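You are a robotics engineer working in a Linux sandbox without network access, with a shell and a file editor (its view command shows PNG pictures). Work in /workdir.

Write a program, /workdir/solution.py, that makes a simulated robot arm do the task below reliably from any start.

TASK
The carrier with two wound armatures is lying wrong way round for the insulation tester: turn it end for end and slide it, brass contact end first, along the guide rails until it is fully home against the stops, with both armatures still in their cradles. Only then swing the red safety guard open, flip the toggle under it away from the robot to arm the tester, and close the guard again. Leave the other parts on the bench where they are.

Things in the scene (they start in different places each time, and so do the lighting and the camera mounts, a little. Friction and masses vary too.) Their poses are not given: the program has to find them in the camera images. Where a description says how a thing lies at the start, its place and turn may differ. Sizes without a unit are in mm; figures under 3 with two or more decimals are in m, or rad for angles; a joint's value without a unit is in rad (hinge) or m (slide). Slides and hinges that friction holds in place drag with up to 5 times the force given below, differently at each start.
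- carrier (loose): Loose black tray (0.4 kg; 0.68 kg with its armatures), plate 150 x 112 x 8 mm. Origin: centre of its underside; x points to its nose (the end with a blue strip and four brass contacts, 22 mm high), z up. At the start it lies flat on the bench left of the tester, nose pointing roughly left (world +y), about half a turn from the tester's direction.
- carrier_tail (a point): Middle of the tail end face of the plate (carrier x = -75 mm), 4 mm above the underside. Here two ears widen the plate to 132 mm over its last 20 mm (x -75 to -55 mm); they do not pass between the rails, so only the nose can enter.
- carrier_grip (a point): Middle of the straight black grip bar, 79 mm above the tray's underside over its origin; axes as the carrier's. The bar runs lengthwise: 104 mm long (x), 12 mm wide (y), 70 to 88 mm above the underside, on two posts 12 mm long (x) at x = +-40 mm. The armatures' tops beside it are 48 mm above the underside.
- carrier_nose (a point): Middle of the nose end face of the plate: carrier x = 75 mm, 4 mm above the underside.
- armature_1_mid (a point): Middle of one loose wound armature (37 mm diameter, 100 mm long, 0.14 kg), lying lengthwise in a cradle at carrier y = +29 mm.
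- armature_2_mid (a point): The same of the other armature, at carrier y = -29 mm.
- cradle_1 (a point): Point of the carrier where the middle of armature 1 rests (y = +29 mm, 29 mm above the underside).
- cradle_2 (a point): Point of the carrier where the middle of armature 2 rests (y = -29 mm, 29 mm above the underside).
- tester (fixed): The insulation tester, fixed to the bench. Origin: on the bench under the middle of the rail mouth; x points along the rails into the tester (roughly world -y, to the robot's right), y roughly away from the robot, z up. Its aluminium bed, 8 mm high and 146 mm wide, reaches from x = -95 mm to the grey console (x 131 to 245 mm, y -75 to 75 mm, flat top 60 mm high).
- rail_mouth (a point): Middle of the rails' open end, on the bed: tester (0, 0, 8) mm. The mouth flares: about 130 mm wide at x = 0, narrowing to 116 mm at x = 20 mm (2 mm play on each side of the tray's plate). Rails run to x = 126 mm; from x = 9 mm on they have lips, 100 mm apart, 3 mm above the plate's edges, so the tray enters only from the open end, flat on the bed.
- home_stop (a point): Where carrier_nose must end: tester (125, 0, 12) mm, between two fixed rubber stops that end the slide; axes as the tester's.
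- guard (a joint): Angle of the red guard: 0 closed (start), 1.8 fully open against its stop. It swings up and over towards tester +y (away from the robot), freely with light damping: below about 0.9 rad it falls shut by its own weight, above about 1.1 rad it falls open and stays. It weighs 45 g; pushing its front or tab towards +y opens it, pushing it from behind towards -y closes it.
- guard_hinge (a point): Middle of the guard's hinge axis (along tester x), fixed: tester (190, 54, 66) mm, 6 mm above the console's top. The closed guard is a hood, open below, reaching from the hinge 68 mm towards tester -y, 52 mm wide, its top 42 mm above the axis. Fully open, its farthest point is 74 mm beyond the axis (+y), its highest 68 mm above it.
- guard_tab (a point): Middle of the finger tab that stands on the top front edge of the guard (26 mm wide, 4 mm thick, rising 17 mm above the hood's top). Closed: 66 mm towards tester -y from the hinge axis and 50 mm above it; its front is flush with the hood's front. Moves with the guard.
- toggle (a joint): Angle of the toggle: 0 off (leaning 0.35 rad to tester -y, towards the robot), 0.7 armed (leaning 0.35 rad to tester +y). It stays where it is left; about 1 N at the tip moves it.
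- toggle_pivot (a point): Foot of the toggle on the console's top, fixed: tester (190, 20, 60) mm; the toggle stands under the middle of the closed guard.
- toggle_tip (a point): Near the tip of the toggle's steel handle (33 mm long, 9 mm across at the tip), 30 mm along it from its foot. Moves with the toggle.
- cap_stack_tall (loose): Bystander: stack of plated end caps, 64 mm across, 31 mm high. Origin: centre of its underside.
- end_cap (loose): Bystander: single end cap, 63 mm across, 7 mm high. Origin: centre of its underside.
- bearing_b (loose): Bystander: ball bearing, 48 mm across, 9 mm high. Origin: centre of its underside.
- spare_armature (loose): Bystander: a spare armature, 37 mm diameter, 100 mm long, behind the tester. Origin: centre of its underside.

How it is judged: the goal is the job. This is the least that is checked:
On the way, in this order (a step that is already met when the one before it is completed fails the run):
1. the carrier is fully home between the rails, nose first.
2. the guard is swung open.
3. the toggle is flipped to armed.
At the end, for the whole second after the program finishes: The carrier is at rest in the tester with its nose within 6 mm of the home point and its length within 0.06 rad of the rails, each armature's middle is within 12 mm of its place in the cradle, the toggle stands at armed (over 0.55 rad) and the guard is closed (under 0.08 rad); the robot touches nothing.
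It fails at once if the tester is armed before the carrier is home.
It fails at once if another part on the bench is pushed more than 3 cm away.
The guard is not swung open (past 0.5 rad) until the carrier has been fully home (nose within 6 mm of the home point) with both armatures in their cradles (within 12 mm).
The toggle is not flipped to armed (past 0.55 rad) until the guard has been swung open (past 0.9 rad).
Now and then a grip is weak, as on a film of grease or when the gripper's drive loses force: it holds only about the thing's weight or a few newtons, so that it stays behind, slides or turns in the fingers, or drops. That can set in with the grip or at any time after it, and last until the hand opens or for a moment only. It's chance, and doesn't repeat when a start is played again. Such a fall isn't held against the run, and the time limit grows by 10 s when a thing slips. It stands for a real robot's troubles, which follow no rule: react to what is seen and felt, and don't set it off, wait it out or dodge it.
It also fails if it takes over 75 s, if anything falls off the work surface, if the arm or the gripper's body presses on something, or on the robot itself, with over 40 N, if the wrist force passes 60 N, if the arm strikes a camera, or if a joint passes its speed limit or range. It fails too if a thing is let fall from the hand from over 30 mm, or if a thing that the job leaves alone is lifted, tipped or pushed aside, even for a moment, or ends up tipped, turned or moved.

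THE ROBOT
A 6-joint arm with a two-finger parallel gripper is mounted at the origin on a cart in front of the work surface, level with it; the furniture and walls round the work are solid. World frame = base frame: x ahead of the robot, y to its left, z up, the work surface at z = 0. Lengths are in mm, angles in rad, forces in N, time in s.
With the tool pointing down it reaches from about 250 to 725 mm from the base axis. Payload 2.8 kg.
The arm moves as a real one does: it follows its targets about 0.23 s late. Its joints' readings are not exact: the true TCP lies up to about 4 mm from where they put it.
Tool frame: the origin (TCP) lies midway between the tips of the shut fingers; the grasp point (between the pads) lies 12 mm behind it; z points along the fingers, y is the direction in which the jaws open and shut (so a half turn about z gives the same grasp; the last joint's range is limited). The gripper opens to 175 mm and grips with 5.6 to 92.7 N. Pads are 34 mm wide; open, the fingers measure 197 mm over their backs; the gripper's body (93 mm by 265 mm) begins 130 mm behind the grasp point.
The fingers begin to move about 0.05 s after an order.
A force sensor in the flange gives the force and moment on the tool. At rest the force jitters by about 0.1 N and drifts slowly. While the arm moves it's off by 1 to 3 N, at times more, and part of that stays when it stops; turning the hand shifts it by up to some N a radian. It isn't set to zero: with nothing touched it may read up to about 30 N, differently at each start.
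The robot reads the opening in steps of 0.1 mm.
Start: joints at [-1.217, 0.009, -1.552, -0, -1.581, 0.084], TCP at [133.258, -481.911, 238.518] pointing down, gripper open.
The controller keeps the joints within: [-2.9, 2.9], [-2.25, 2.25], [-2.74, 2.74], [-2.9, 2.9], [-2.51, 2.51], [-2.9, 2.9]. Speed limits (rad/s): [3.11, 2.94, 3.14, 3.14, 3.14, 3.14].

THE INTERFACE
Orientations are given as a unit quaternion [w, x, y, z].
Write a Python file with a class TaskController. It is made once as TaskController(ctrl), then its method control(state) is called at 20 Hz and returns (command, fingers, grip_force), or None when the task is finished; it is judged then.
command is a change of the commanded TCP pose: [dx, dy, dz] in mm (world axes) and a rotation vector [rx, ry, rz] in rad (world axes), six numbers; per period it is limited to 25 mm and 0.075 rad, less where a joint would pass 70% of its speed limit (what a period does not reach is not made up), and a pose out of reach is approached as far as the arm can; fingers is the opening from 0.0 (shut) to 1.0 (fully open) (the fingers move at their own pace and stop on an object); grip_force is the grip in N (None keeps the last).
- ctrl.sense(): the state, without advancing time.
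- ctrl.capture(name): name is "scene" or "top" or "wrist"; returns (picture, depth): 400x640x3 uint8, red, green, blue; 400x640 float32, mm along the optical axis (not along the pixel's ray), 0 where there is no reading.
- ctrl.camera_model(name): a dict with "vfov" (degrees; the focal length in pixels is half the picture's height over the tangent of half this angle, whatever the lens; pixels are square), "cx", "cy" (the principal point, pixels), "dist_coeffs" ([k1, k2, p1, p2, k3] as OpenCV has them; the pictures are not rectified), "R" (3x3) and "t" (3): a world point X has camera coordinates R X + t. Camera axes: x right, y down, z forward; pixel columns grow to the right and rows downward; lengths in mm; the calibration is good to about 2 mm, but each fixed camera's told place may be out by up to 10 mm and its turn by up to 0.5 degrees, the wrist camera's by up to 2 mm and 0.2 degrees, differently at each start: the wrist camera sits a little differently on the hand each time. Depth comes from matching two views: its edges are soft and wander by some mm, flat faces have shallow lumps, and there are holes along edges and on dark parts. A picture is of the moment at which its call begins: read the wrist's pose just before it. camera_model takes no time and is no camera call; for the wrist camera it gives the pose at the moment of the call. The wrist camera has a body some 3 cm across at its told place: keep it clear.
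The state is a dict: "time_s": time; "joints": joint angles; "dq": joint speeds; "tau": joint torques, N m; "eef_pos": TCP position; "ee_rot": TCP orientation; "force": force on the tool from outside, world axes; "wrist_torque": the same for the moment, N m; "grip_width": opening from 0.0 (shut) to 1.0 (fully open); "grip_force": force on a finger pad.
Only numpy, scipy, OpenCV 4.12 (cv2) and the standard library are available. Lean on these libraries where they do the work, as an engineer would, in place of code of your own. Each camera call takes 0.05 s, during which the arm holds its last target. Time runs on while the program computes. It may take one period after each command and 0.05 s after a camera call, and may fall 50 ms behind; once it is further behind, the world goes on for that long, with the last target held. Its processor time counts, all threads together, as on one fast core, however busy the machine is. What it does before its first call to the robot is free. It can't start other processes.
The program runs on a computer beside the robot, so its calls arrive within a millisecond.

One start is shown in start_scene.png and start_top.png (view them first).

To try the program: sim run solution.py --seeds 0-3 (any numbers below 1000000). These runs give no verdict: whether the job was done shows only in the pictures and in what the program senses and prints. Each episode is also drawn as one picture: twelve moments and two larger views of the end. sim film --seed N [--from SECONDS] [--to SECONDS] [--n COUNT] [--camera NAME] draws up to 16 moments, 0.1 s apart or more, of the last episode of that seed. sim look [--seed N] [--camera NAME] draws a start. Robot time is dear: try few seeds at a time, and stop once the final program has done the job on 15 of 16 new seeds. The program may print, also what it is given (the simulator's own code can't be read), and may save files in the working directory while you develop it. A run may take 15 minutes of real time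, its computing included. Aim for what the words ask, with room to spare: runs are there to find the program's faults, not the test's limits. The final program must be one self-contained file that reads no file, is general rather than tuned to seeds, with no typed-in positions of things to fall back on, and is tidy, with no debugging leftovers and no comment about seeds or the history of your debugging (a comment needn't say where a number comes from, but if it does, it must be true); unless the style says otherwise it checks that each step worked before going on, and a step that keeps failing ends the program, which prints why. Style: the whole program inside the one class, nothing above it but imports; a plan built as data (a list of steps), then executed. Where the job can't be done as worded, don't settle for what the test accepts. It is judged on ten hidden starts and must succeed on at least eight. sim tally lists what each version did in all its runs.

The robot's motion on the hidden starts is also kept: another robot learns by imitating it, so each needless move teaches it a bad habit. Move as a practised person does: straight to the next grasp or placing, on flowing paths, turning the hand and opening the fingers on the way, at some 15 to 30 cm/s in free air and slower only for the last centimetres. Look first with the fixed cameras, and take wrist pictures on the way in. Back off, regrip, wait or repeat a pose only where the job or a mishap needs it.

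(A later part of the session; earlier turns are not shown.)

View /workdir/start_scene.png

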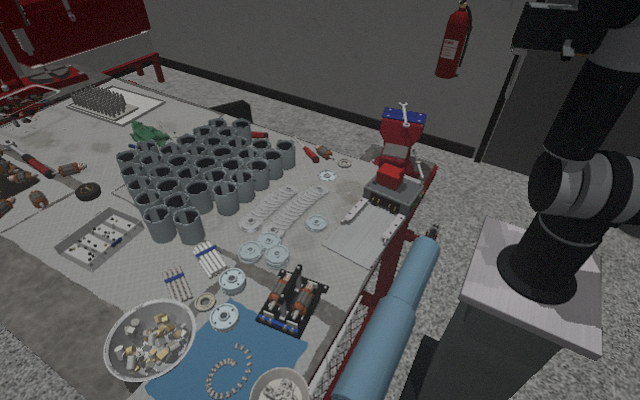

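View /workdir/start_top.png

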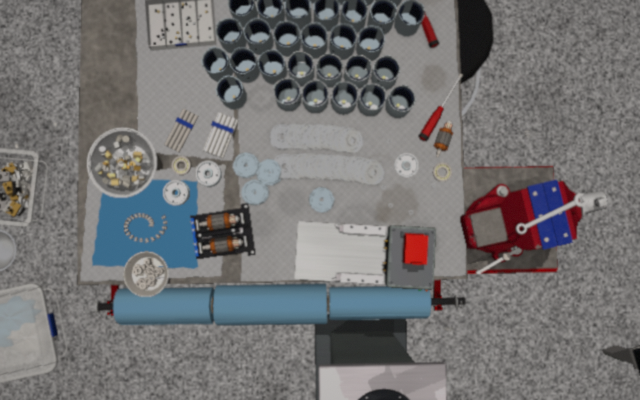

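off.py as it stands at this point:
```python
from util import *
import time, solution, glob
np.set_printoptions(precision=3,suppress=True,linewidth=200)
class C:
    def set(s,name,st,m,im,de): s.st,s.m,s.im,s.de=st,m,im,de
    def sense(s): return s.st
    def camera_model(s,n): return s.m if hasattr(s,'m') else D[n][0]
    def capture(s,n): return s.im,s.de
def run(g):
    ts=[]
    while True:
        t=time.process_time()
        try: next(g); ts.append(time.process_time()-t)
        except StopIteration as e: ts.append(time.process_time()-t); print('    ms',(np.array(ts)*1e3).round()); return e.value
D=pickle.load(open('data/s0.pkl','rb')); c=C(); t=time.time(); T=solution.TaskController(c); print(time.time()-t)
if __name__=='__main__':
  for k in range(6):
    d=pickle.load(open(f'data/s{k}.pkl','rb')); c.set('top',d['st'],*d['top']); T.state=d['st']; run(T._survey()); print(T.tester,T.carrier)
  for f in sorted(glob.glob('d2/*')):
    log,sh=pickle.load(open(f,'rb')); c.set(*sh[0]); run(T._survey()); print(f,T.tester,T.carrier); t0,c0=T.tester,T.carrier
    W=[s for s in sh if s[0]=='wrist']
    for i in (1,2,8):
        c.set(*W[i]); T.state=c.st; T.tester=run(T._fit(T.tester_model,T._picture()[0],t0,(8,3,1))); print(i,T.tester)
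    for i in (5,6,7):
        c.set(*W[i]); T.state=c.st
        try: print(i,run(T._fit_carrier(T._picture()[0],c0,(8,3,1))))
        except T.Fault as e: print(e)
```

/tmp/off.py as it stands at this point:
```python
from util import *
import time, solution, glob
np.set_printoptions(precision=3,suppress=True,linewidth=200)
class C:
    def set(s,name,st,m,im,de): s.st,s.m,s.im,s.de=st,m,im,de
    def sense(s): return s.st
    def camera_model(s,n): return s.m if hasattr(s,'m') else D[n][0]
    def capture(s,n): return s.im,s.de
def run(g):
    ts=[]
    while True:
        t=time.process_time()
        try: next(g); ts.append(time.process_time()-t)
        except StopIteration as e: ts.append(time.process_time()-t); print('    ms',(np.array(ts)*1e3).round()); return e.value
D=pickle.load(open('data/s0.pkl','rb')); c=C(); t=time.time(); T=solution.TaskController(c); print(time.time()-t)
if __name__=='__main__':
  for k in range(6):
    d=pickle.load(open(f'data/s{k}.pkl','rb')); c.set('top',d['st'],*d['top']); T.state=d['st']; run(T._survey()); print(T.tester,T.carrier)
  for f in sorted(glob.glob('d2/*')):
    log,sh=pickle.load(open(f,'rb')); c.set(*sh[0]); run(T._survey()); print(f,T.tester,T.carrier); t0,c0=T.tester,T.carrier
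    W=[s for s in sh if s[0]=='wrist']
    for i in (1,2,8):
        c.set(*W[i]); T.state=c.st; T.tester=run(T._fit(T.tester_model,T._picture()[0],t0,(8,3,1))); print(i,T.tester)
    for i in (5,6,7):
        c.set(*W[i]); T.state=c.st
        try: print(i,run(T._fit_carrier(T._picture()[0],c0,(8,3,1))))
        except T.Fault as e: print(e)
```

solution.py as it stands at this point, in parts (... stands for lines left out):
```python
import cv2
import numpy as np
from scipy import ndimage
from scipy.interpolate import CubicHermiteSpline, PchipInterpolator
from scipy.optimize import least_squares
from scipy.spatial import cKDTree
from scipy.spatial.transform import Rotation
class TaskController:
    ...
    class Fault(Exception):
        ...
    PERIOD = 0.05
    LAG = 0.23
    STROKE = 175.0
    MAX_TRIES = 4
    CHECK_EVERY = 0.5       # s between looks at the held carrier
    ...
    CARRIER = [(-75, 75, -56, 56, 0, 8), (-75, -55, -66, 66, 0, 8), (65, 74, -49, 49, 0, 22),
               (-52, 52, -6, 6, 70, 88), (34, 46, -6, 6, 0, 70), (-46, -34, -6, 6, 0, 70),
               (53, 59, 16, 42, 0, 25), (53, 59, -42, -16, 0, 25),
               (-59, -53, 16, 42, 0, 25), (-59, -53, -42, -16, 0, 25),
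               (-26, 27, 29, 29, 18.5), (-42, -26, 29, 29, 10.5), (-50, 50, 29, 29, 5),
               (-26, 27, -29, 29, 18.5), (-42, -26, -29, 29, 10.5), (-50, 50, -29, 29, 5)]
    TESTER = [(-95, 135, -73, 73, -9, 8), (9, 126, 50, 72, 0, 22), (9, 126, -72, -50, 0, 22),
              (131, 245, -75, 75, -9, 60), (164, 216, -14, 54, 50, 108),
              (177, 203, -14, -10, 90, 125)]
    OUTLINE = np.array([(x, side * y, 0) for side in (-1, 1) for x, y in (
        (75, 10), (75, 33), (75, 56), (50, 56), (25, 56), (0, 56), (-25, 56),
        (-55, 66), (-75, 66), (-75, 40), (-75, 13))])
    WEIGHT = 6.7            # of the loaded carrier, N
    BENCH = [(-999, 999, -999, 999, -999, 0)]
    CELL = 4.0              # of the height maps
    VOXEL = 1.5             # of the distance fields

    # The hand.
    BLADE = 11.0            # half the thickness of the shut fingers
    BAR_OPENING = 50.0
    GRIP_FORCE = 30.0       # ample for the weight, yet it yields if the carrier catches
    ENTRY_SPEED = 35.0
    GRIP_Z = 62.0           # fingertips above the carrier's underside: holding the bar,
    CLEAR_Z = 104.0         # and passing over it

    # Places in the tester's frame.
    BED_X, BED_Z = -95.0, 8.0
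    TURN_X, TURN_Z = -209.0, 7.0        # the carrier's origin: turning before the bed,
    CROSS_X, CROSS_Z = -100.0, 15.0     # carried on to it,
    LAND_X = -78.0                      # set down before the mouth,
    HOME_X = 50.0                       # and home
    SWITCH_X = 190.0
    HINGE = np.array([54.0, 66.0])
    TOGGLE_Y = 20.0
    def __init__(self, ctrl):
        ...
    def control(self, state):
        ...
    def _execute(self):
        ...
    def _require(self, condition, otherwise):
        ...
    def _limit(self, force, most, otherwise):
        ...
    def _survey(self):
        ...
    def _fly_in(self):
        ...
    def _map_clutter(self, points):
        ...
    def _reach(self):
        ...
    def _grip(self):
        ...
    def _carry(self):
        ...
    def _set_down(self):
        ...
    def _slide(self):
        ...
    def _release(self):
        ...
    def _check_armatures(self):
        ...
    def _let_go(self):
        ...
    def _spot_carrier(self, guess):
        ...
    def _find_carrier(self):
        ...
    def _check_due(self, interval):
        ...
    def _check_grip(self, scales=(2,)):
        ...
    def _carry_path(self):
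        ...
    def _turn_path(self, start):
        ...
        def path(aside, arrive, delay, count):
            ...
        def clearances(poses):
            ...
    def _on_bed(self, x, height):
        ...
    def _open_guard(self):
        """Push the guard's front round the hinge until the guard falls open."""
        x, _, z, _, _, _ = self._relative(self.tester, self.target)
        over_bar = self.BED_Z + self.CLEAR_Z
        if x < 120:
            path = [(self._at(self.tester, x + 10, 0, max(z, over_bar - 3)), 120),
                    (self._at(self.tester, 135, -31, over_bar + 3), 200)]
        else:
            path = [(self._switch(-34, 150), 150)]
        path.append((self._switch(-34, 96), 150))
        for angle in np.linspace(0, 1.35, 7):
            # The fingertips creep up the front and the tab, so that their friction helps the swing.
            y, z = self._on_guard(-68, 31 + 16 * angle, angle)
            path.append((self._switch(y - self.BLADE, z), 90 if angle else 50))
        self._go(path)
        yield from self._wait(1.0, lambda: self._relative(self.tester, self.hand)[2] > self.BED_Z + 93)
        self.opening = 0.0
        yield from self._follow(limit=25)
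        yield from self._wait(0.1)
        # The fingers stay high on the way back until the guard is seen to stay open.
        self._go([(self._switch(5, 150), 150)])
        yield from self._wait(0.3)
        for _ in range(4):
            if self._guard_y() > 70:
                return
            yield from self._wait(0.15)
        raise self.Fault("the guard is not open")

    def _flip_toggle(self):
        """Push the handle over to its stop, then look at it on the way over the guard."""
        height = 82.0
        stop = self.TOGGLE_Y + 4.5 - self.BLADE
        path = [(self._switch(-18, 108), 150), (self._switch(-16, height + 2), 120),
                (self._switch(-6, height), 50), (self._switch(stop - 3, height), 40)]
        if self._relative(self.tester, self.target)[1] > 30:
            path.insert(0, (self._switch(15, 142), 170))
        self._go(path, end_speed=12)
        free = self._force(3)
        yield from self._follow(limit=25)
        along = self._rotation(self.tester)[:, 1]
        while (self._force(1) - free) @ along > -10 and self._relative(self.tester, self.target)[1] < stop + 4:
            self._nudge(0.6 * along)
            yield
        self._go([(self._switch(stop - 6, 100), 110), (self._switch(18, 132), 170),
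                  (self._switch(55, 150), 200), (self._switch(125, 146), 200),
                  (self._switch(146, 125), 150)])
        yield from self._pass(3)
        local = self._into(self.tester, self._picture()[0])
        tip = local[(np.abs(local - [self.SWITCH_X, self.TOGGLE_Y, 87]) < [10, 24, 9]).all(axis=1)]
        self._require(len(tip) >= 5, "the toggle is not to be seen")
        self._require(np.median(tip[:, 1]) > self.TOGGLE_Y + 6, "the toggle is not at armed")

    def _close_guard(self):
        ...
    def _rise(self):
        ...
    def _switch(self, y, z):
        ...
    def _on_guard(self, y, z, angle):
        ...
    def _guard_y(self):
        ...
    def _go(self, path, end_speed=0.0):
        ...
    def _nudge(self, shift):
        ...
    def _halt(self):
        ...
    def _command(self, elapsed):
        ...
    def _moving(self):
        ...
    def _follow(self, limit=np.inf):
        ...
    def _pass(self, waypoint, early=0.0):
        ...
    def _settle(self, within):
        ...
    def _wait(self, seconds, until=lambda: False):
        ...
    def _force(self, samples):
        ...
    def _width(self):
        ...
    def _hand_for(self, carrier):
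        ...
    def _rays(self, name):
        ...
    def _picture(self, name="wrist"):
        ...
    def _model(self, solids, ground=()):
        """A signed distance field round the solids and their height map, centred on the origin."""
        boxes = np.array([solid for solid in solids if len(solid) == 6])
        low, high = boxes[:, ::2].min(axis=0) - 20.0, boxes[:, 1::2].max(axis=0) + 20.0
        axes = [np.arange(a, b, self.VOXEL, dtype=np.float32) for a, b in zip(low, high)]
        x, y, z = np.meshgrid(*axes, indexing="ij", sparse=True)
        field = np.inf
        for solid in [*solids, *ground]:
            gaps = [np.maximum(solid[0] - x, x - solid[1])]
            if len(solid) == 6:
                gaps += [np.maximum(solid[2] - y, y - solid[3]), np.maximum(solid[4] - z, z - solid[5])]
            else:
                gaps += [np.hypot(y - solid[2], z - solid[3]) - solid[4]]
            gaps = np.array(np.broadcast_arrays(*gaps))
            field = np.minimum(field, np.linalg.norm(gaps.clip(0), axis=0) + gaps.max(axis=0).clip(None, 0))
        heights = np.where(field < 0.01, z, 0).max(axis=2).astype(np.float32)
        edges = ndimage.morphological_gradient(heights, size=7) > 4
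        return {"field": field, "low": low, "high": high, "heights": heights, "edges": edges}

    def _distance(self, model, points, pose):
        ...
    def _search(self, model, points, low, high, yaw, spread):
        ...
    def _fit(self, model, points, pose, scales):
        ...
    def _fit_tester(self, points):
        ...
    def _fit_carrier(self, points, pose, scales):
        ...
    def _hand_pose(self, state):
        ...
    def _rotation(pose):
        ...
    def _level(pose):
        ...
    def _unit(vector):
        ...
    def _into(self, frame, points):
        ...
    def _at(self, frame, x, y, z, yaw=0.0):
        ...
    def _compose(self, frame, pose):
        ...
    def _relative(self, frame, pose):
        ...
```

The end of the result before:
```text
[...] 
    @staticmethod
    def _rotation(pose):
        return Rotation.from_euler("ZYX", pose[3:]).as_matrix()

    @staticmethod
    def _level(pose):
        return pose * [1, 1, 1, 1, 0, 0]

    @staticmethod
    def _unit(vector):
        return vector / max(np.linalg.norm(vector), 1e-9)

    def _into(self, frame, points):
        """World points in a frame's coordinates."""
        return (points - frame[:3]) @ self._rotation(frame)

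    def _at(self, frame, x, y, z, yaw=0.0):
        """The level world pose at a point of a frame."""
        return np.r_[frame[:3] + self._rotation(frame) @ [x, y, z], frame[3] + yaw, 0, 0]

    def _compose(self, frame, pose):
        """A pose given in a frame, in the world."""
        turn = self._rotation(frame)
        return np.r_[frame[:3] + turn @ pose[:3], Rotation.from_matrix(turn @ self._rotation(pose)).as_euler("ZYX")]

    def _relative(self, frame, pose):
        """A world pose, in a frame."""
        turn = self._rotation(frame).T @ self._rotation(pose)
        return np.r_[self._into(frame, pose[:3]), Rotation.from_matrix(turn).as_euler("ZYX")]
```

```bash
cd /workdir; python3 - <<'E'
s=open('solution.py').read()
def rep(a,b):
    global s
    assert s.count(a)==1,a
    s=s.replace(a,b)
rep("self._switch(-34, 96), 150","self._switch(-32, 88), 150")
rep("31 + 16 * angle","28 + 21 * np.sqrt(angle)")
rep("self.TOGGLE_Y + 6,","self.TOGGLE_Y + 5.5,")
rep("A signed distance field round the solids and their height map, centred on the origin.","A signed distance field round the solids, their height map and where that has edges.")
rep('''        images = np.pad(heights ** 2 + 1600 * blind, half, constant_values=1600), \\
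            np.pad(-2 * heights, half), np.pad(seen, half)''','''        images = (np.pad(heights ** 2 + 1600 * blind, half, constant_values=1600),
                  np.pad(-2 * heights, half), np.pad(seen, half))''')
rep('''    OUTLINE = np.array''','''    BENCH = [(-999, 999, -999, 999, -999, 0)]
    # Points round the underside of the carrier's plate.
    OUTLINE = np.array''')
rep('''    WEIGHT = 6.7            # of the loaded carrier, N
    BENCH = [(-999, 999, -999, 999, -999, 0)]
''','''    WEIGHT = 6.7            # of the loaded carrier, N
''')
rep("    ENTRY_SPEED = 35.0\n","    ENTRY_SPEED = 35.0      # mm/s, towards the rail mouth\n")
open('solution.py','w').write(s)
E
cat > o3.py <<'E'
from off import *
import io
def quiet(g):
    while True:
        try: next(g)
        except StopIteration as e: return e.value
for f in sorted(glob.glob('logs/*')):
    log,sh=pickle.load(open(f,'rb')); T.tester=log[-1][4]; bars=[];ins=[]
    for s in sh:
        if s[0]=='wrist' and 10<s[1]['grip_width']*175<12.5:
            c.set(*s); T.state=c.st; P=T._picture()[0]
            try: p=quiet(T._fit_carrier(P,T._compose(T.hand,np.array([0,0,-62.5,0,0,0])),(2,)))
            except T.Fault as e: print(f,s[1]['time_s'],e); continue
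            bars.append((abs(T._into(p,P)-[0,0,88])<[52,6,3]).all(1).sum())
    print(f,min(bars),max(bars))
E
python3 o3.py; sed -n 88,345p solution.py
```

```text
0.5934123992919922
logs/080419_43861.pkl 521 551
logs/080646_43393.pkl 483 509
logs/080647_44134.pkl 548 585
logs/080648_44781.pkl 480 530
logs/080651_43589.pkl 534 555
logs/081053_43616.pkl 506 574
logs/081053_44472.pkl 490 559
logs/081055_44272.pkl 493 582
logs/081312_43668.pkl 545 561
logs/081704_43776.pkl 503 575
logs/082310_44882.pkl 471 559
logs/082314_43315.pkl 479 560
logs/082332_44570.pkl 554 597
logs/082520_43793.pkl 483 576
logs/082632_43676.pkl 453 562
logs/082633_44399.pkl 556 597
logs/082633_44434.pkl 537 581

        self.state = None
        self.hand = None        # measured pose
        self.target = None      # commanded pose
        self.track = None       # commanded pose against the track's clock
        self.clock = 0.0
        self.bias = None        # of the force sensor; it turns with the hand
        self.forces = []
        self.gliding = None     # force felt with half the carrier's weight on the bed
        self.opening = self.STROKE
        self.tester = None
        self.carrier = None
        self.gripped = None     # the carrier's pose in the hand: as gripped,
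        self.held = None        # and as last seen
        self.checked_at = 0.0
        self.in_lane = False
        self.clutter = None     # the other parts, seen from above

    # ------------------------------------------------------------------ running the plan

    def control(self, state):
        elapsed = state["time_s"] - self.state["time_s"] if self.state else self.PERIOD
        self.state = state
        self.hand = self._hand_pose(state)
        if self.target is None:
            self.target = self._level(self.hand)
            self.bias = state["force"] @ self._rotation(self.hand)
        self.forces.append(state["force"] - self._rotation(self.hand) @ self.bias)
        if next(self.task, "finished") == "finished":
            return None
        return self._command(elapsed), self.opening / self.STROKE, self.GRIP_FORCE

    def _execute(self):
        names = [step[0] for step in self.plan]
        failures = dict.fromkeys(names, 0)
        index = 0
        while index < len(self.plan):
            name, action, remedy, resume = self.plan[index]
            try:
                yield from action()
                index += 1
                continue
            except self.Fault as fault:
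                if self._moving():
                    self.track = None
                failures[name] += 1
                print(f"{self.state['time_s']:.1f} s: could not {name}: {fault}")
            try:
                if failures[name] == self.MAX_TRIES:
                    raise self.Fault(f"'{name}' keeps failing")
                if remedy:
                    yield from remedy()
            except self.Fault as fault:
                print(f"Giving up: {fault}")
                return
            index = names.index(resume)
        print("Done: carrier home, tester armed, guard closed")

    def _require(self, condition, otherwise):
        if not condition:
            raise self.Fault(otherwise)

    def _limit(self, force, most, otherwise):
        """Stop pressing and fail if a force is too great."""
        if np.linalg.norm(force) > most:
            self._halt()
            raise self.Fault(otherwise)

    # ------------------------------------------------------------------ steps: the carrier

    def _survey(self):
        """Find the tester and the carrier roughly in the top camera's height map."""
        points, _ = self._picture("top")
        points = points[(points[:, 0] > 200) & (points[:, 0] < 800)]
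        low = points[np.abs(points[:, 2]) < 25][::40]
        plane = least_squares(lambda c: low[:, :2] @ c[:2] + c[2] - low[:, 2], np.zeros(3),
                              loss="cauchy", f_scale=2.0, x_scale=[0.01, 0.01, 1]).x
        points[:, 2] -= points[:, :2] @ plane[:2] + plane[2]
        corners = (200, -600), (800, 700)
        self.tester = yield from self._search(self.tester_model, points, *corners, -np.pi / 2, 0.3)
        self.carrier = yield from self._search(self.carrier_model, points, *corners, np.pi / 2, 0.8)

    def _fly_in(self):
        """Head for the carrier, measuring the tester and then the carrier on the way."""
        over_tester = self._at(self.tester, 125, -80, 200, yaw=np.pi / 2)
        before_carrier = self._at(self.carrier, -100, 0, 165)
        before_carrier[:2] = self.carrier[:2] + 100 * self._unit(over_tester[:2] - self.carrier[:2])
        before_carrier[3] -= 0.15
        self._go([(over_tester, 290), (before_carrier, 270),
                  (self._at(self.carrier, 0, 0, self.CLEAR_Z + 10), 170)])
        self.opening = self.BAR_OPENING
        yield from self._pass(1)
        points, _ = self._picture()
        self.tester = yield from self._fit(self.tester_model, points, self.tester, (8, 3, 1))
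        seen = points[::5]
        yield from self._pass(2, early=0.12)
        points, _ = self._picture()
        self.carrier[2] = self.tester[2]
        self.carrier = yield from self._fit_carrier(points, self.carrier, (8, 3, 1))
        yield
        self._map_clutter(np.vstack([seen, points[::5]]))

    def _map_clutter(self, points):
        """Map what the turning carrier must keep clear of: the other parts and the bed's edge."""
        near = np.linalg.norm(points[:, :2] - self._at(self.tester, -200, 0, 0)[:2], axis=1) < 300
        points = points[near & (points[:, 2] > self.tester[2] + 5) & (points[:, 2] < 70)]
        on_tester = (np.abs(self._into(self.tester, points)[:, :2] - [75, 0]) < [185, 85]).all(axis=1)
        on_carrier = ((np.abs(self._into(self.carrier, points)[:, :2]) < [88, 62]).all(axis=1)
                      | (self._distance(self.carrier_model, points, self.carrier) < 7))
        points = points[~on_tester & ~on_carrier]
        # The soft depth edges of the fingers leave lone points in mid air.
        solid = cKDTree(points).query(points, k=[6])[0][:, 0] < 8
        bed_edge = [self._at(self.tester, self.BED_X, y, 0)[:2] for y in range(-72, 73, 4)]
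        self.clutter = cKDTree(np.vstack([points[solid, :2], bed_edge]))

    def _reach(self):
        """Bring the open fingers down on either side of the bar."""
        if np.abs(self.carrier[4:]).max() < 0.02:
            self.carrier = self._level(self.carrier)
        grasp, above = (self._compose(self.carrier, np.array([0, 0, z, 0, 0, 0]))
                        for z in (self.GRIP_Z, self.CLEAR_Z))
        _, y, z, yaw, _, _ = self._relative(self.carrier, self.target)
        if z < self.CLEAR_Z - 4 and (abs(y) > 12 or abs(yaw) > 0.3):
            path = [(np.r_[self.target[:2], above[2], self.target[3:]], 120), (above, 120)]
        elif z > self.CLEAR_Z - 4 and (z > self.CLEAR_Z + 10 or abs(y) > 8 or abs(yaw) > 0.2):
            path = [(above, 170)]
        else:
            path = []
        self.opening = self.BAR_OPENING
        self._go(path + [(grasp, 110)])
        yield from self._follow(limit=20)
        yield from self._settle(4)

    def _grip(self):
        self.gliding = self._force(3) - [0, 0, self.WEIGHT / 2]
        self.opening = 0.0
        yield from self._wait(0.8, lambda: self.state["grip_force"] > 0.6 * self.GRIP_FORCE)
        self._require(8 < self._width() < 17, "the bar is not between the fingers")
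        self.held = self.gripped = self._relative(self.hand, self.carrier) * [1, 0, 1, 0, 0, 0]
        # After a regrip it may already lie on the bed, lined up with the rails or between them.
        x, y, z, yaw, pitch, _ = self._relative(self.tester, self.carrier)
        lined_up = x > self.BED_X and abs(y) < 4 and abs(yaw) < 0.05 and abs(pitch) < 0.02
        self.in_lane = z < self.BED_Z + 4 and (lined_up or x > self.LAND_X + 8)

    def _carry(self):
        """Lift the carrier a little, turn it and bring it over the bed, minding the grip."""
        if self.in_lane:
            return
        self._go([(self._hand_for(pose), speed) for pose, speed in self._carry_path()])
        self.checked_at = self.state["time_s"]
        while self.clock < self.track.x[-1] - 0.1:
            yield
            self._require(self._width() > 6, "the carrier dropped")
            change = self._force(1) - np.median(self.forces[-10:-2], axis=0)
            self._limit(change, 20, "the carrier met something")
            weightless = self.clock > self.track.x[1] and self._force(2)[2] > self.gliding[2]
            if self._check_due(0.15 if weightless else self.CHECK_EVERY):
                yield from self._check_grip()

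    def _set_down(self):
        """Line the carrier up with the rails, both seen in one picture, and land it moving forward."""
        if not self.in_lane:
            self.gliding = self._force(4) + [0, 0, self.WEIGHT / 2]
            self._go([(self._hand_for(self._on_bed(self.LAND_X - 9, 5.0)), 40)])
        points = yield from self._check_grip(scales=(3, 1))
        yield
        self.tester = yield from self._fit_tester(points)
        if self.in_lane:
            x = self._relative(self.tester, self.carrier)[0]
            path = [(self._on_bed(min(x + 6, self.HOME_X - 1), 0.0), 30)]
        else:
            path = [(self._on_bed(self.LAND_X - 5, 2.0), 40), (self._on_bed(self.LAND_X, 0.0), 30)]
        self._go([(self._hand_for(pose), speed) for pose, speed in path], end_speed=self.ENTRY_SPEED)
        yield from self._follow(limit=25)

    def _slide(self):
        """Push the carrier along the rails, giving way sideways and in height, up to the stops."""
        axes = self._rotation(self._level(self.tester))
        speed, sunk = self.ENTRY_SPEED, 0.0
        while True:
            force = (self._force(1) - self.gliding) @ axes
            to_go, ahead = (self.HOME_X - self._relative(self.tester, self._compose(pose, self.held))[0]
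                            for pose in (self.hand, self.target))
            if to_go < 3 and (force[0] < -9 or ahead < -6):
                break
            self._limit(force, 25, "the carrier jams")
            self._require(self._width() > 6, "the fingers slid off the bar")
            if to_go > 12 and self._check_due(self.CHECK_EVERY):
                yield from self._check_grip()
            speed = min(speed + 15, 50 if to_go > 105 else 120, max(12, 5 * ahead))
            sideways = 0.02 * (force[1] - np.clip(force[1], -3, 3))
            down = min(-0.012 * force[2], 1.5 - sunk)
            sunk += down
            self._nudge(axes @ [speed * self.PERIOD, sideways, -down])
            yield
        self._halt()
        yield

    def _release(self):
        """Open the fingers and, rising, make sure that the carrier is home, blue strip first."""
        self.opening = self.BAR_OPENING
        yield from self._wait(0.5, lambda: self._width() > 20)
        points, colours = self._picture()
        self.carrier = self._compose(self.hand, self.held)
        self._go([(self._at(self.tester, self.HOME_X + 8, 0, self.BED_Z + self.CLEAR_Z), 110)])
        self.carrier = yield from self._fit_carrier(points, self.carrier, (4, 1))
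        yield
        self.tester = yield from self._fit_tester(points)
        x, y, _, yaw, _, _ = self._relative(self.tester, self.carrier)
        self._require(np.hypot(x - self.HOME_X, y) < 3.5 and abs(yaw) < 0.05,
                      f"the carrier is {self.HOME_X - x:.0f} mm short of home")
        blue = self._into(self.tester, points[colours[:, 2] > 1.5 * colours[:, 0] + 8])
        at_stops = (np.abs(blue - [self.HOME_X + 70, 0, self.BED_Z + 20]) < [6, 50, 8]).all(axis=1)
        self._require(at_stops.sum() > 40, "the blue strip is not at the stops")

    def _check_armatures(self):
        yield
        local = self._into(self.carrier, self._picture()[0])
        for side in (29, -29):
            top = local[(np.abs(local[:, :2] - [17, side]) < 8).all(axis=1) & (local[:, 2] < 75), 2]
            self._require(len(top) > 10 and abs(np.median(top) - 46) < 6, "one is out of its cradle")

    def _let_go(self):
        """After a slip or a jam: rest the carrier on what is under it, open, and find it again."""
        if self.opening == 0.0:
            yield from self._settle(2)
            if self._width() > 6 and (yield from self._spot_carrier(self._compose(self.hand, self.held))):
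                rim = self._into(self.tester, self.OUTLINE @ self._rotation(self.carrier).T + self.carrier[:3])
                over_bed = (rim[:, 0] > self.BED_X - 5) & (np.abs(rim[:, 1]) < 90)
                gap = (rim[:, 2] - self.BED_Z * over_bed).min()
                if gap > 2:
                    self.carrier[2] -= gap - 1
                    self._go([(self.target - [0, 0, gap - 1, 0, 0, 0], 50)])
                    yield from self._wait(1.0, lambda: not self._moving())
                    yield from self._settle(1.5)
            self.opening = self.BAR_OPENING
            yield from self._wait(0.6, lambda: self._width() > self.BAR_OPENING - 3)
        if not (yield from self._spot_carrier(self.carrier)):
            yield from self._find_carrier()

    def _spot_carrier(self, guess):
        """Look for the carrier from where the hand is; returns whether it was found."""
        try:
            self.carrier = yield from self._fit_carrier(self._picture()[0], guess, (10, 3, 1))
        except self.Fault:
            return False
        return True

    def _find_carrier(self):
        """Rise for a view of the whole carrier and search for it round its last known place."""
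        view = self._at(self.carrier, -55, 0, 180)
        self._go([(np.r_[self.target[:2], view[2] - 50, self.target[3:]], 150), (self._level(view), 150)])
        yield from self._follow()
        yield from self._settle(10)
        points, _ = self._picture()
        bench = [0, 0, self.tester[2]]
        guess = yield from self._search(self.carrier_model, points - bench, self.carrier[:2] - 200,
                                        self.carrier[:2] + 200, self.carrier[3], 1.3)
```

```bash
cd /workdir; python3 - <<'E'
s=open('solution.py').read()
def rep(a,b):
    global s
    assert s.count(a)==1,a
    s=s.replace(a,b)
a='''        self._require(8 < self._width() < 17, "the bar is not between the fingers")
'''
b='''        self.held = self.gripped = self._relative(self.hand, self.carrier) * [1, 0, 1, 0, 0, 0]
'''
rep(a+b,b+a)
rep("self._at(self.carrier, -100, 0, 165)\n","self._at(self.carrier, 0, 0, 165, yaw=-0.15)\n")
rep("before_carrier[:2] = self.carrier[:2] + 100","before_carrier[:2] += 100")
rep("        before_carrier[3] -= 0.15\n","")
rep('''    def _grip(self):
''','''    def _grip(self):
        """Close on the bar and note how the carrier sits in the hand."""
''')
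rep('''    def _check_armatures(self):
''','''    def _check_armatures(self):
        """See that each armature's top stands at the height it has in its cradle."""
''')
open('solution.py','w').write(s)
E
sim run solution.py --seeds 100-103; sim run solution.py --seeds 104-107
```

```text
seed 100: ran (22.12 s, 0.07 s of it while the program computed)
  peaks (forces smoothed over 0.04 s; joint_speed as a share of its limit): {'wrist_N': 15.32, 'joint_speed': 0.47}
  printed:
    Done: carrier home, tester armed, guard closed
seed 101: ran (21.96 s, 0.06 s of it while the program computed)
  peaks (forces smoothed over 0.04 s; joint_speed as a share of its limit): {'wrist_N': 14.93, 'joint_speed': 0.44}
  printed:
    Done: carrier home, tester armed, guard closed
seed 102: ran (21.92 s, 0.07 s of it while the program computed)
  peaks (forces smoothed over 0.04 s; joint_speed as a share of its limit): {'wrist_N': 16.94, 'joint_speed': 0.47}
  printed:
    Done: carrier home, tester armed, guard closed
seed 103: ran (22.22 s, 0.07 s of it while the program computed)
  peaks (forces smoothed over 0.04 s; joint_speed as a share of its limit): {'wrist_N': 14.37, 'joint_speed': 0.44}
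  printed:
    Done: carrier home, tester armed, guard closed
seed 100 drawn, picture: /workdir/pics/film_31_100.png
seed 101 drawn, picture: /workdir/pics/film_31_101.png
seed 102 drawn, picture: /workdir/pics/film_31_102.png
seed 103 drawn, picture: /workdir/pics/film_31_103.png
4 run
seed 104: ran (22.02 s, 0.07 s of it while the program computed)
  peaks (forces smoothed over 0.04 s; joint_speed as a share of its limit): {'wrist_N': 16.2, 'joint_speed': 0.44}
  printed:
    Done: carrier home, tester armed, guard closed
seed 105: ran (21.87 s, 0.07 s of it while the program computed)
  peaks (forces smoothed over 0.04 s; joint_speed as a share of its limit): {'wrist_N': 16.4, 'joint_speed': 0.47}
  printed:
    Done: carrier home, tester armed, guard closed
seed 106: ran (21.72 s, 0.07 s of it while the program computed)
  peaks (forces smoothed over 0.04 s; joint_speed as a share of its limit): {'wrist_N': 14.0, 'joint_speed': 0.47}
  printed:
    Done: carrier home, tester armed, guard closed
seed 107: ran (21.87 s, 0.07 s of it while the program computed)
  peaks (forces smoothed over 0.04 s; joint_speed as a share of its limit): {'wrist_N': 14.86, 'joint_speed': 0.44}
  printed:
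    Done: carrier home, tester armed, guard closed
seed 104 drawn, picture: /workdir/pics/film_35_104.png
seed 105 drawn, picture: /workdir/pics/film_35_105.png
seed 106 drawn, picture: /workdir/pics/film_35_106.png
seed 107 drawn, picture: /workdir/pics/film_35_107.png
4 run
```

```bash
cd /workdir; sim run solution.py --seeds 108-111; sim run solution.py --seeds 112-115; python3 - <<'E'
import cv2,glob,numpy as np
ims=[]
for s in range(100,116):
    im=cv2.imread(glob.glob(f'pics/film_*_{s}.png')[0])[780:1010,650:1100].copy(); cv2.putText(im,str(s),(5,20),0,.7,(0,255,255),2); ims.append(im)
cv2.imwrite('a.png',np.vstack([np.hstack(ims[i:i+4]) for i in range(0,16,4)]))
E
sim tally
```

View /workdir/a.png

```text
seed 108: ran (22.28 s, 0.08 s of it while the program computed)
  peaks (forces smoothed over 0.04 s; joint_speed as a share of its limit): {'wrist_N': 15.13, 'joint_speed': 0.45}
  printed:
    Done: carrier home, tester armed, guard closed
seed 109: ran (22.02 s, 0.07 s of it while the program computed)
  peaks (forces smoothed over 0.04 s; joint_speed as a share of its limit): {'wrist_N': 14.17, 'joint_speed': 0.47}
  printed:
    Done: carrier home, tester armed, guard closed
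seed 110: ran (22.07 s, 0.07 s of it while the program computed)
  peaks (forces smoothed over 0.04 s; joint_speed as a share of its limit): {'wrist_N': 14.85, 'joint_speed': 0.44}
  printed:
    Done: carrier home, tester armed, guard closed
seed 111: ran (24.87 s, 0.07 s of it while the program computed)
  peaks (forces smoothed over 0.04 s; joint_speed as a share of its limit): {'wrist_N': 15.07, 'joint_speed': 0.46}
  printed:
    7.4 s: could not turn the carrier round: the carrier slipped in the fingers
    Done: carrier home, tester armed, guard closed
seed 108 drawn, picture: /workdir/pics/film_39_108.png
seed 109 drawn, picture: /workdir/pics/film_39_109.png
seed 110 drawn, picture: /workdir/pics/film_39_110.png
seed 111 drawn, picture: /workdir/pics/film_39_111.png
4 run
seed 112: ran (21.67 s, 0.07 s of it while the program computed)
  peaks (forces smoothed over 0.04 s; joint_speed as a share of its limit): {'wrist_N': 14.41, 'joint_speed': 0.45}
  printed:
    Done: carrier home, tester armed, guard closed
seed 113: ran (21.52 s, 0.07 s of it while the program computed)
  peaks (forces smoothed over 0.04 s; joint_speed as a share of its limit): {'wrist_N': 15.65, 'joint_speed': 0.46}
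  printed:
    Done: carrier home, tester armed, guard closed
seed 114: ran (21.82 s, 0.07 s of it while the program computed)
  peaks (forces smoothed over 0.04 s; joint_speed as a share of its limit): {'wrist_N': 15.07, 'joint_speed': 0.48}
  printed:
    Done: carrier home, tester armed, guard closed
seed 115: ran (24.47 s, 0.07 s of it while the program computed)
  peaks (forces smoothed over 0.04 s; joint_speed as a share of its limit): {'wrist_N': 15.12, 'joint_speed': 0.45}
  printed:
    6.6 s: could not turn the carrier round: the carrier slipped in the fingers
    Done: carrier home, tester armed, guard closed
seed 112 drawn, picture: /workdir/pics/film_43_112.png
seed 113 drawn, picture: /workdir/pics/film_43_113.png
seed 114 drawn, picture: /workdir/pics/film_43_114.png
seed 115 drawn, picture: /workdir/pics/film_43_115.png
4 run
version 1, cap.py: 6 runs, on seeds 0-5; peak wrist force 0 N, highest fall 0 mm, largest shift of a thing to be left alone 0 mm
version 2, cap2.py: 3 runs, on seeds 2-4; peak wrist force 1 N, highest fall 0 mm, largest shift of a thing to be left alone 0 mm
version 3, dev.py: 1 runs, on seeds 0; peak wrist force 15 N, highest fall 0 mm, largest shift of a thing to be left alone 0 mm
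version 4, dev.py: 4 runs, on seeds 1-4; peak wrist force 16 N, highest fall 0 mm, largest shift of a thing to be left alone 0 mm
version 5, dev.py: 3 runs, on seeds 5-7; peak wrist force 15 N, highest fall 12 mm, largest shift of a thing to be left alone 0 mm
version 6, dev.py: 1 runs, on seeds 8; peak wrist force 11 N, highest fall 4 mm, largest shift of a thing to be left alone 0 mm
version 7, dev.py: 1 runs, on seeds 8; peak wrist force 14 N, highest fall 5 mm, largest shift of a thing to be left alone 0 mm
version 8, dev.py: 1 runs, on seeds 8; peak wrist force 61 N, highest fall 4 mm, largest shift of a thing to be left alone 0 mm
version 9, dev.py: 3 runs, on seeds 9-11; peak wrist force 16 N, highest fall 3 mm, largest shift of a thing to be left alone 0 mm
version 10, dev.py: 1 runs, on seeds 8; peak wrist force 15 N, highest fall 0 mm, largest shift of a thing to be left alone 0 mm
version 11, dev.py: 3 runs, on seeds 12-14; peak wrist force 15 N, highest fall 0 mm, largest shift of a thing to be left alone 0 mm
version 12, solution.py as it stands: 16 runs, on seeds 100-115; peak wrist force 17 N, highest fall 2 mm, largest shift of a thing to be left alone 0 mm
```

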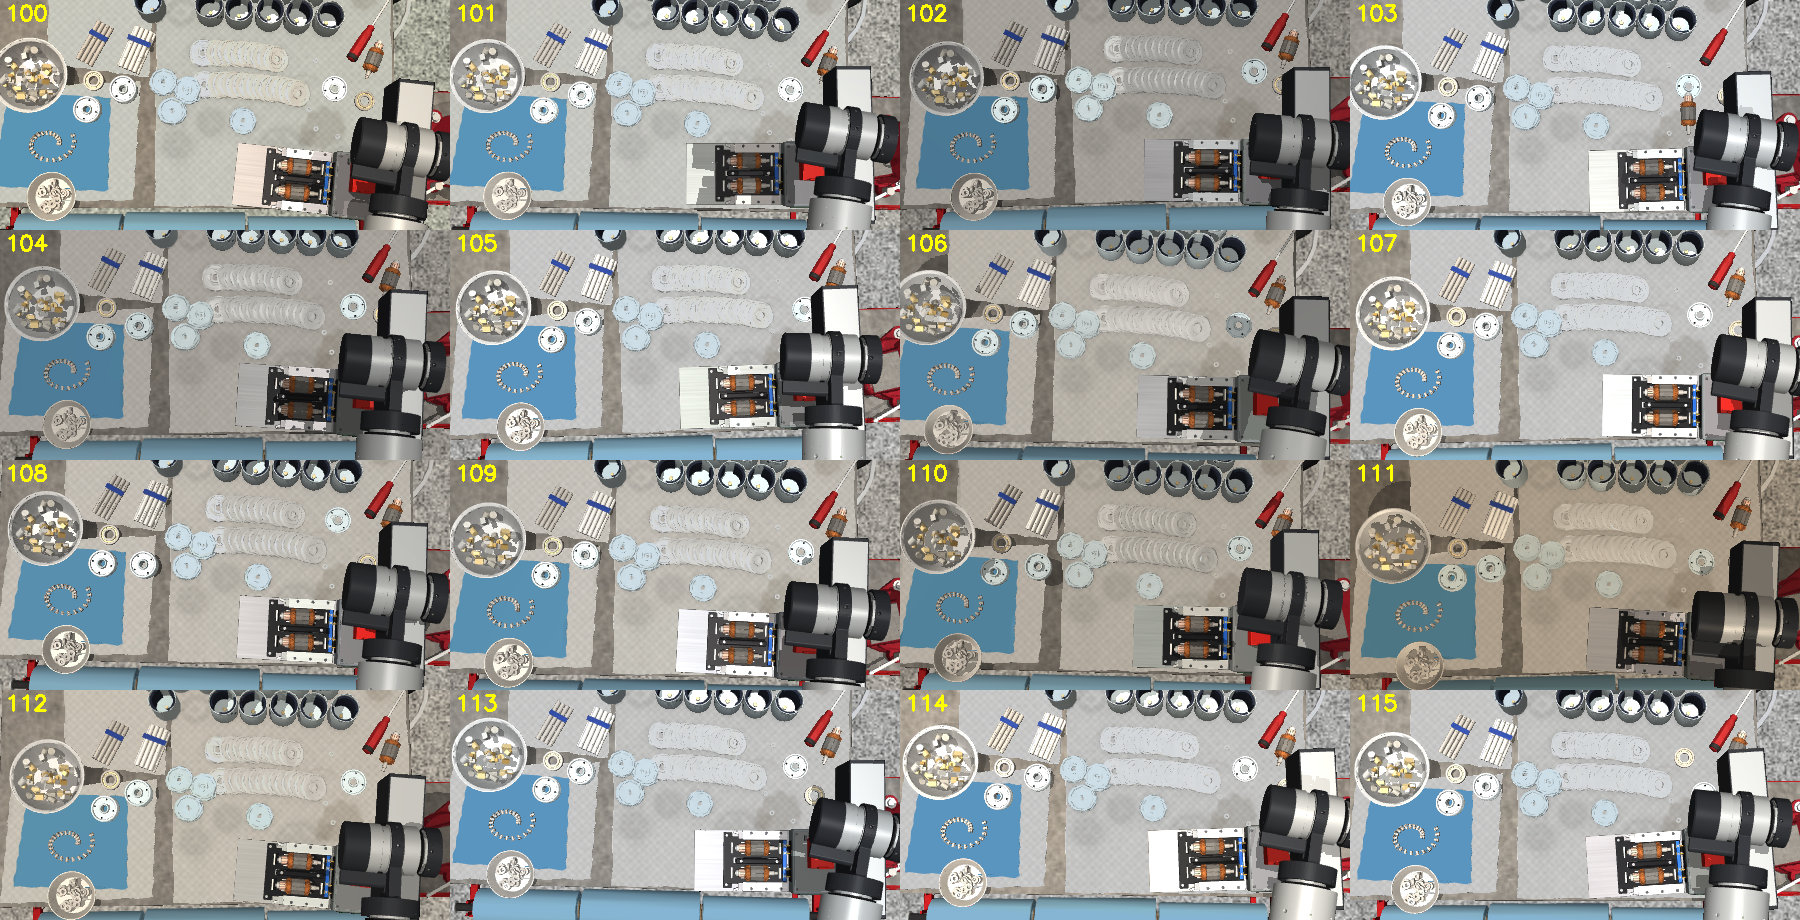

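```bash
cd /workdir; python3 - <<'E'
import cv2,glob,numpy as np
ims=[]
for s in range(100,116):
    im=cv2.imread(glob.glob(f'pics/film_*_{s}.png')[0])[820:1010,200:500].copy(); cv2.putText(im,str(s),(5,20),0,.7,(0,255,255),2); ims.append(im)
cv2.imwrite('a.png',np.vstack([np.hstack(ims[i:i+4]) for i in range(0,16,4)]))
E
mkdir -p dev; mv cap*.py v*.py o3.py off.py lg.py sh.py marg.py util.py dbg.py dev.py inj*.py mk.sh injq data d2 logs b.png c.png dev/; ls; grep -n -i "seed\|debug" solution.py
```

View /workdir/a.png

```text
a.png
dev
pics
solution.py
start_scene.png
start_top.png
```

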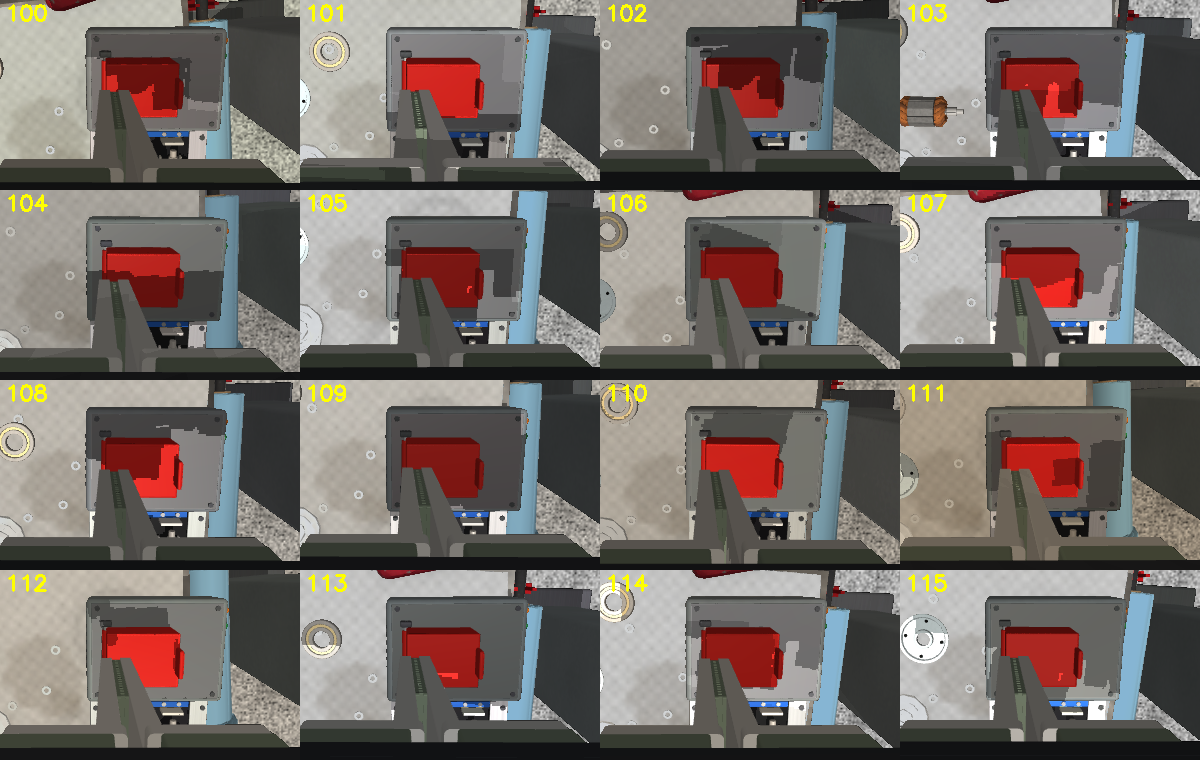

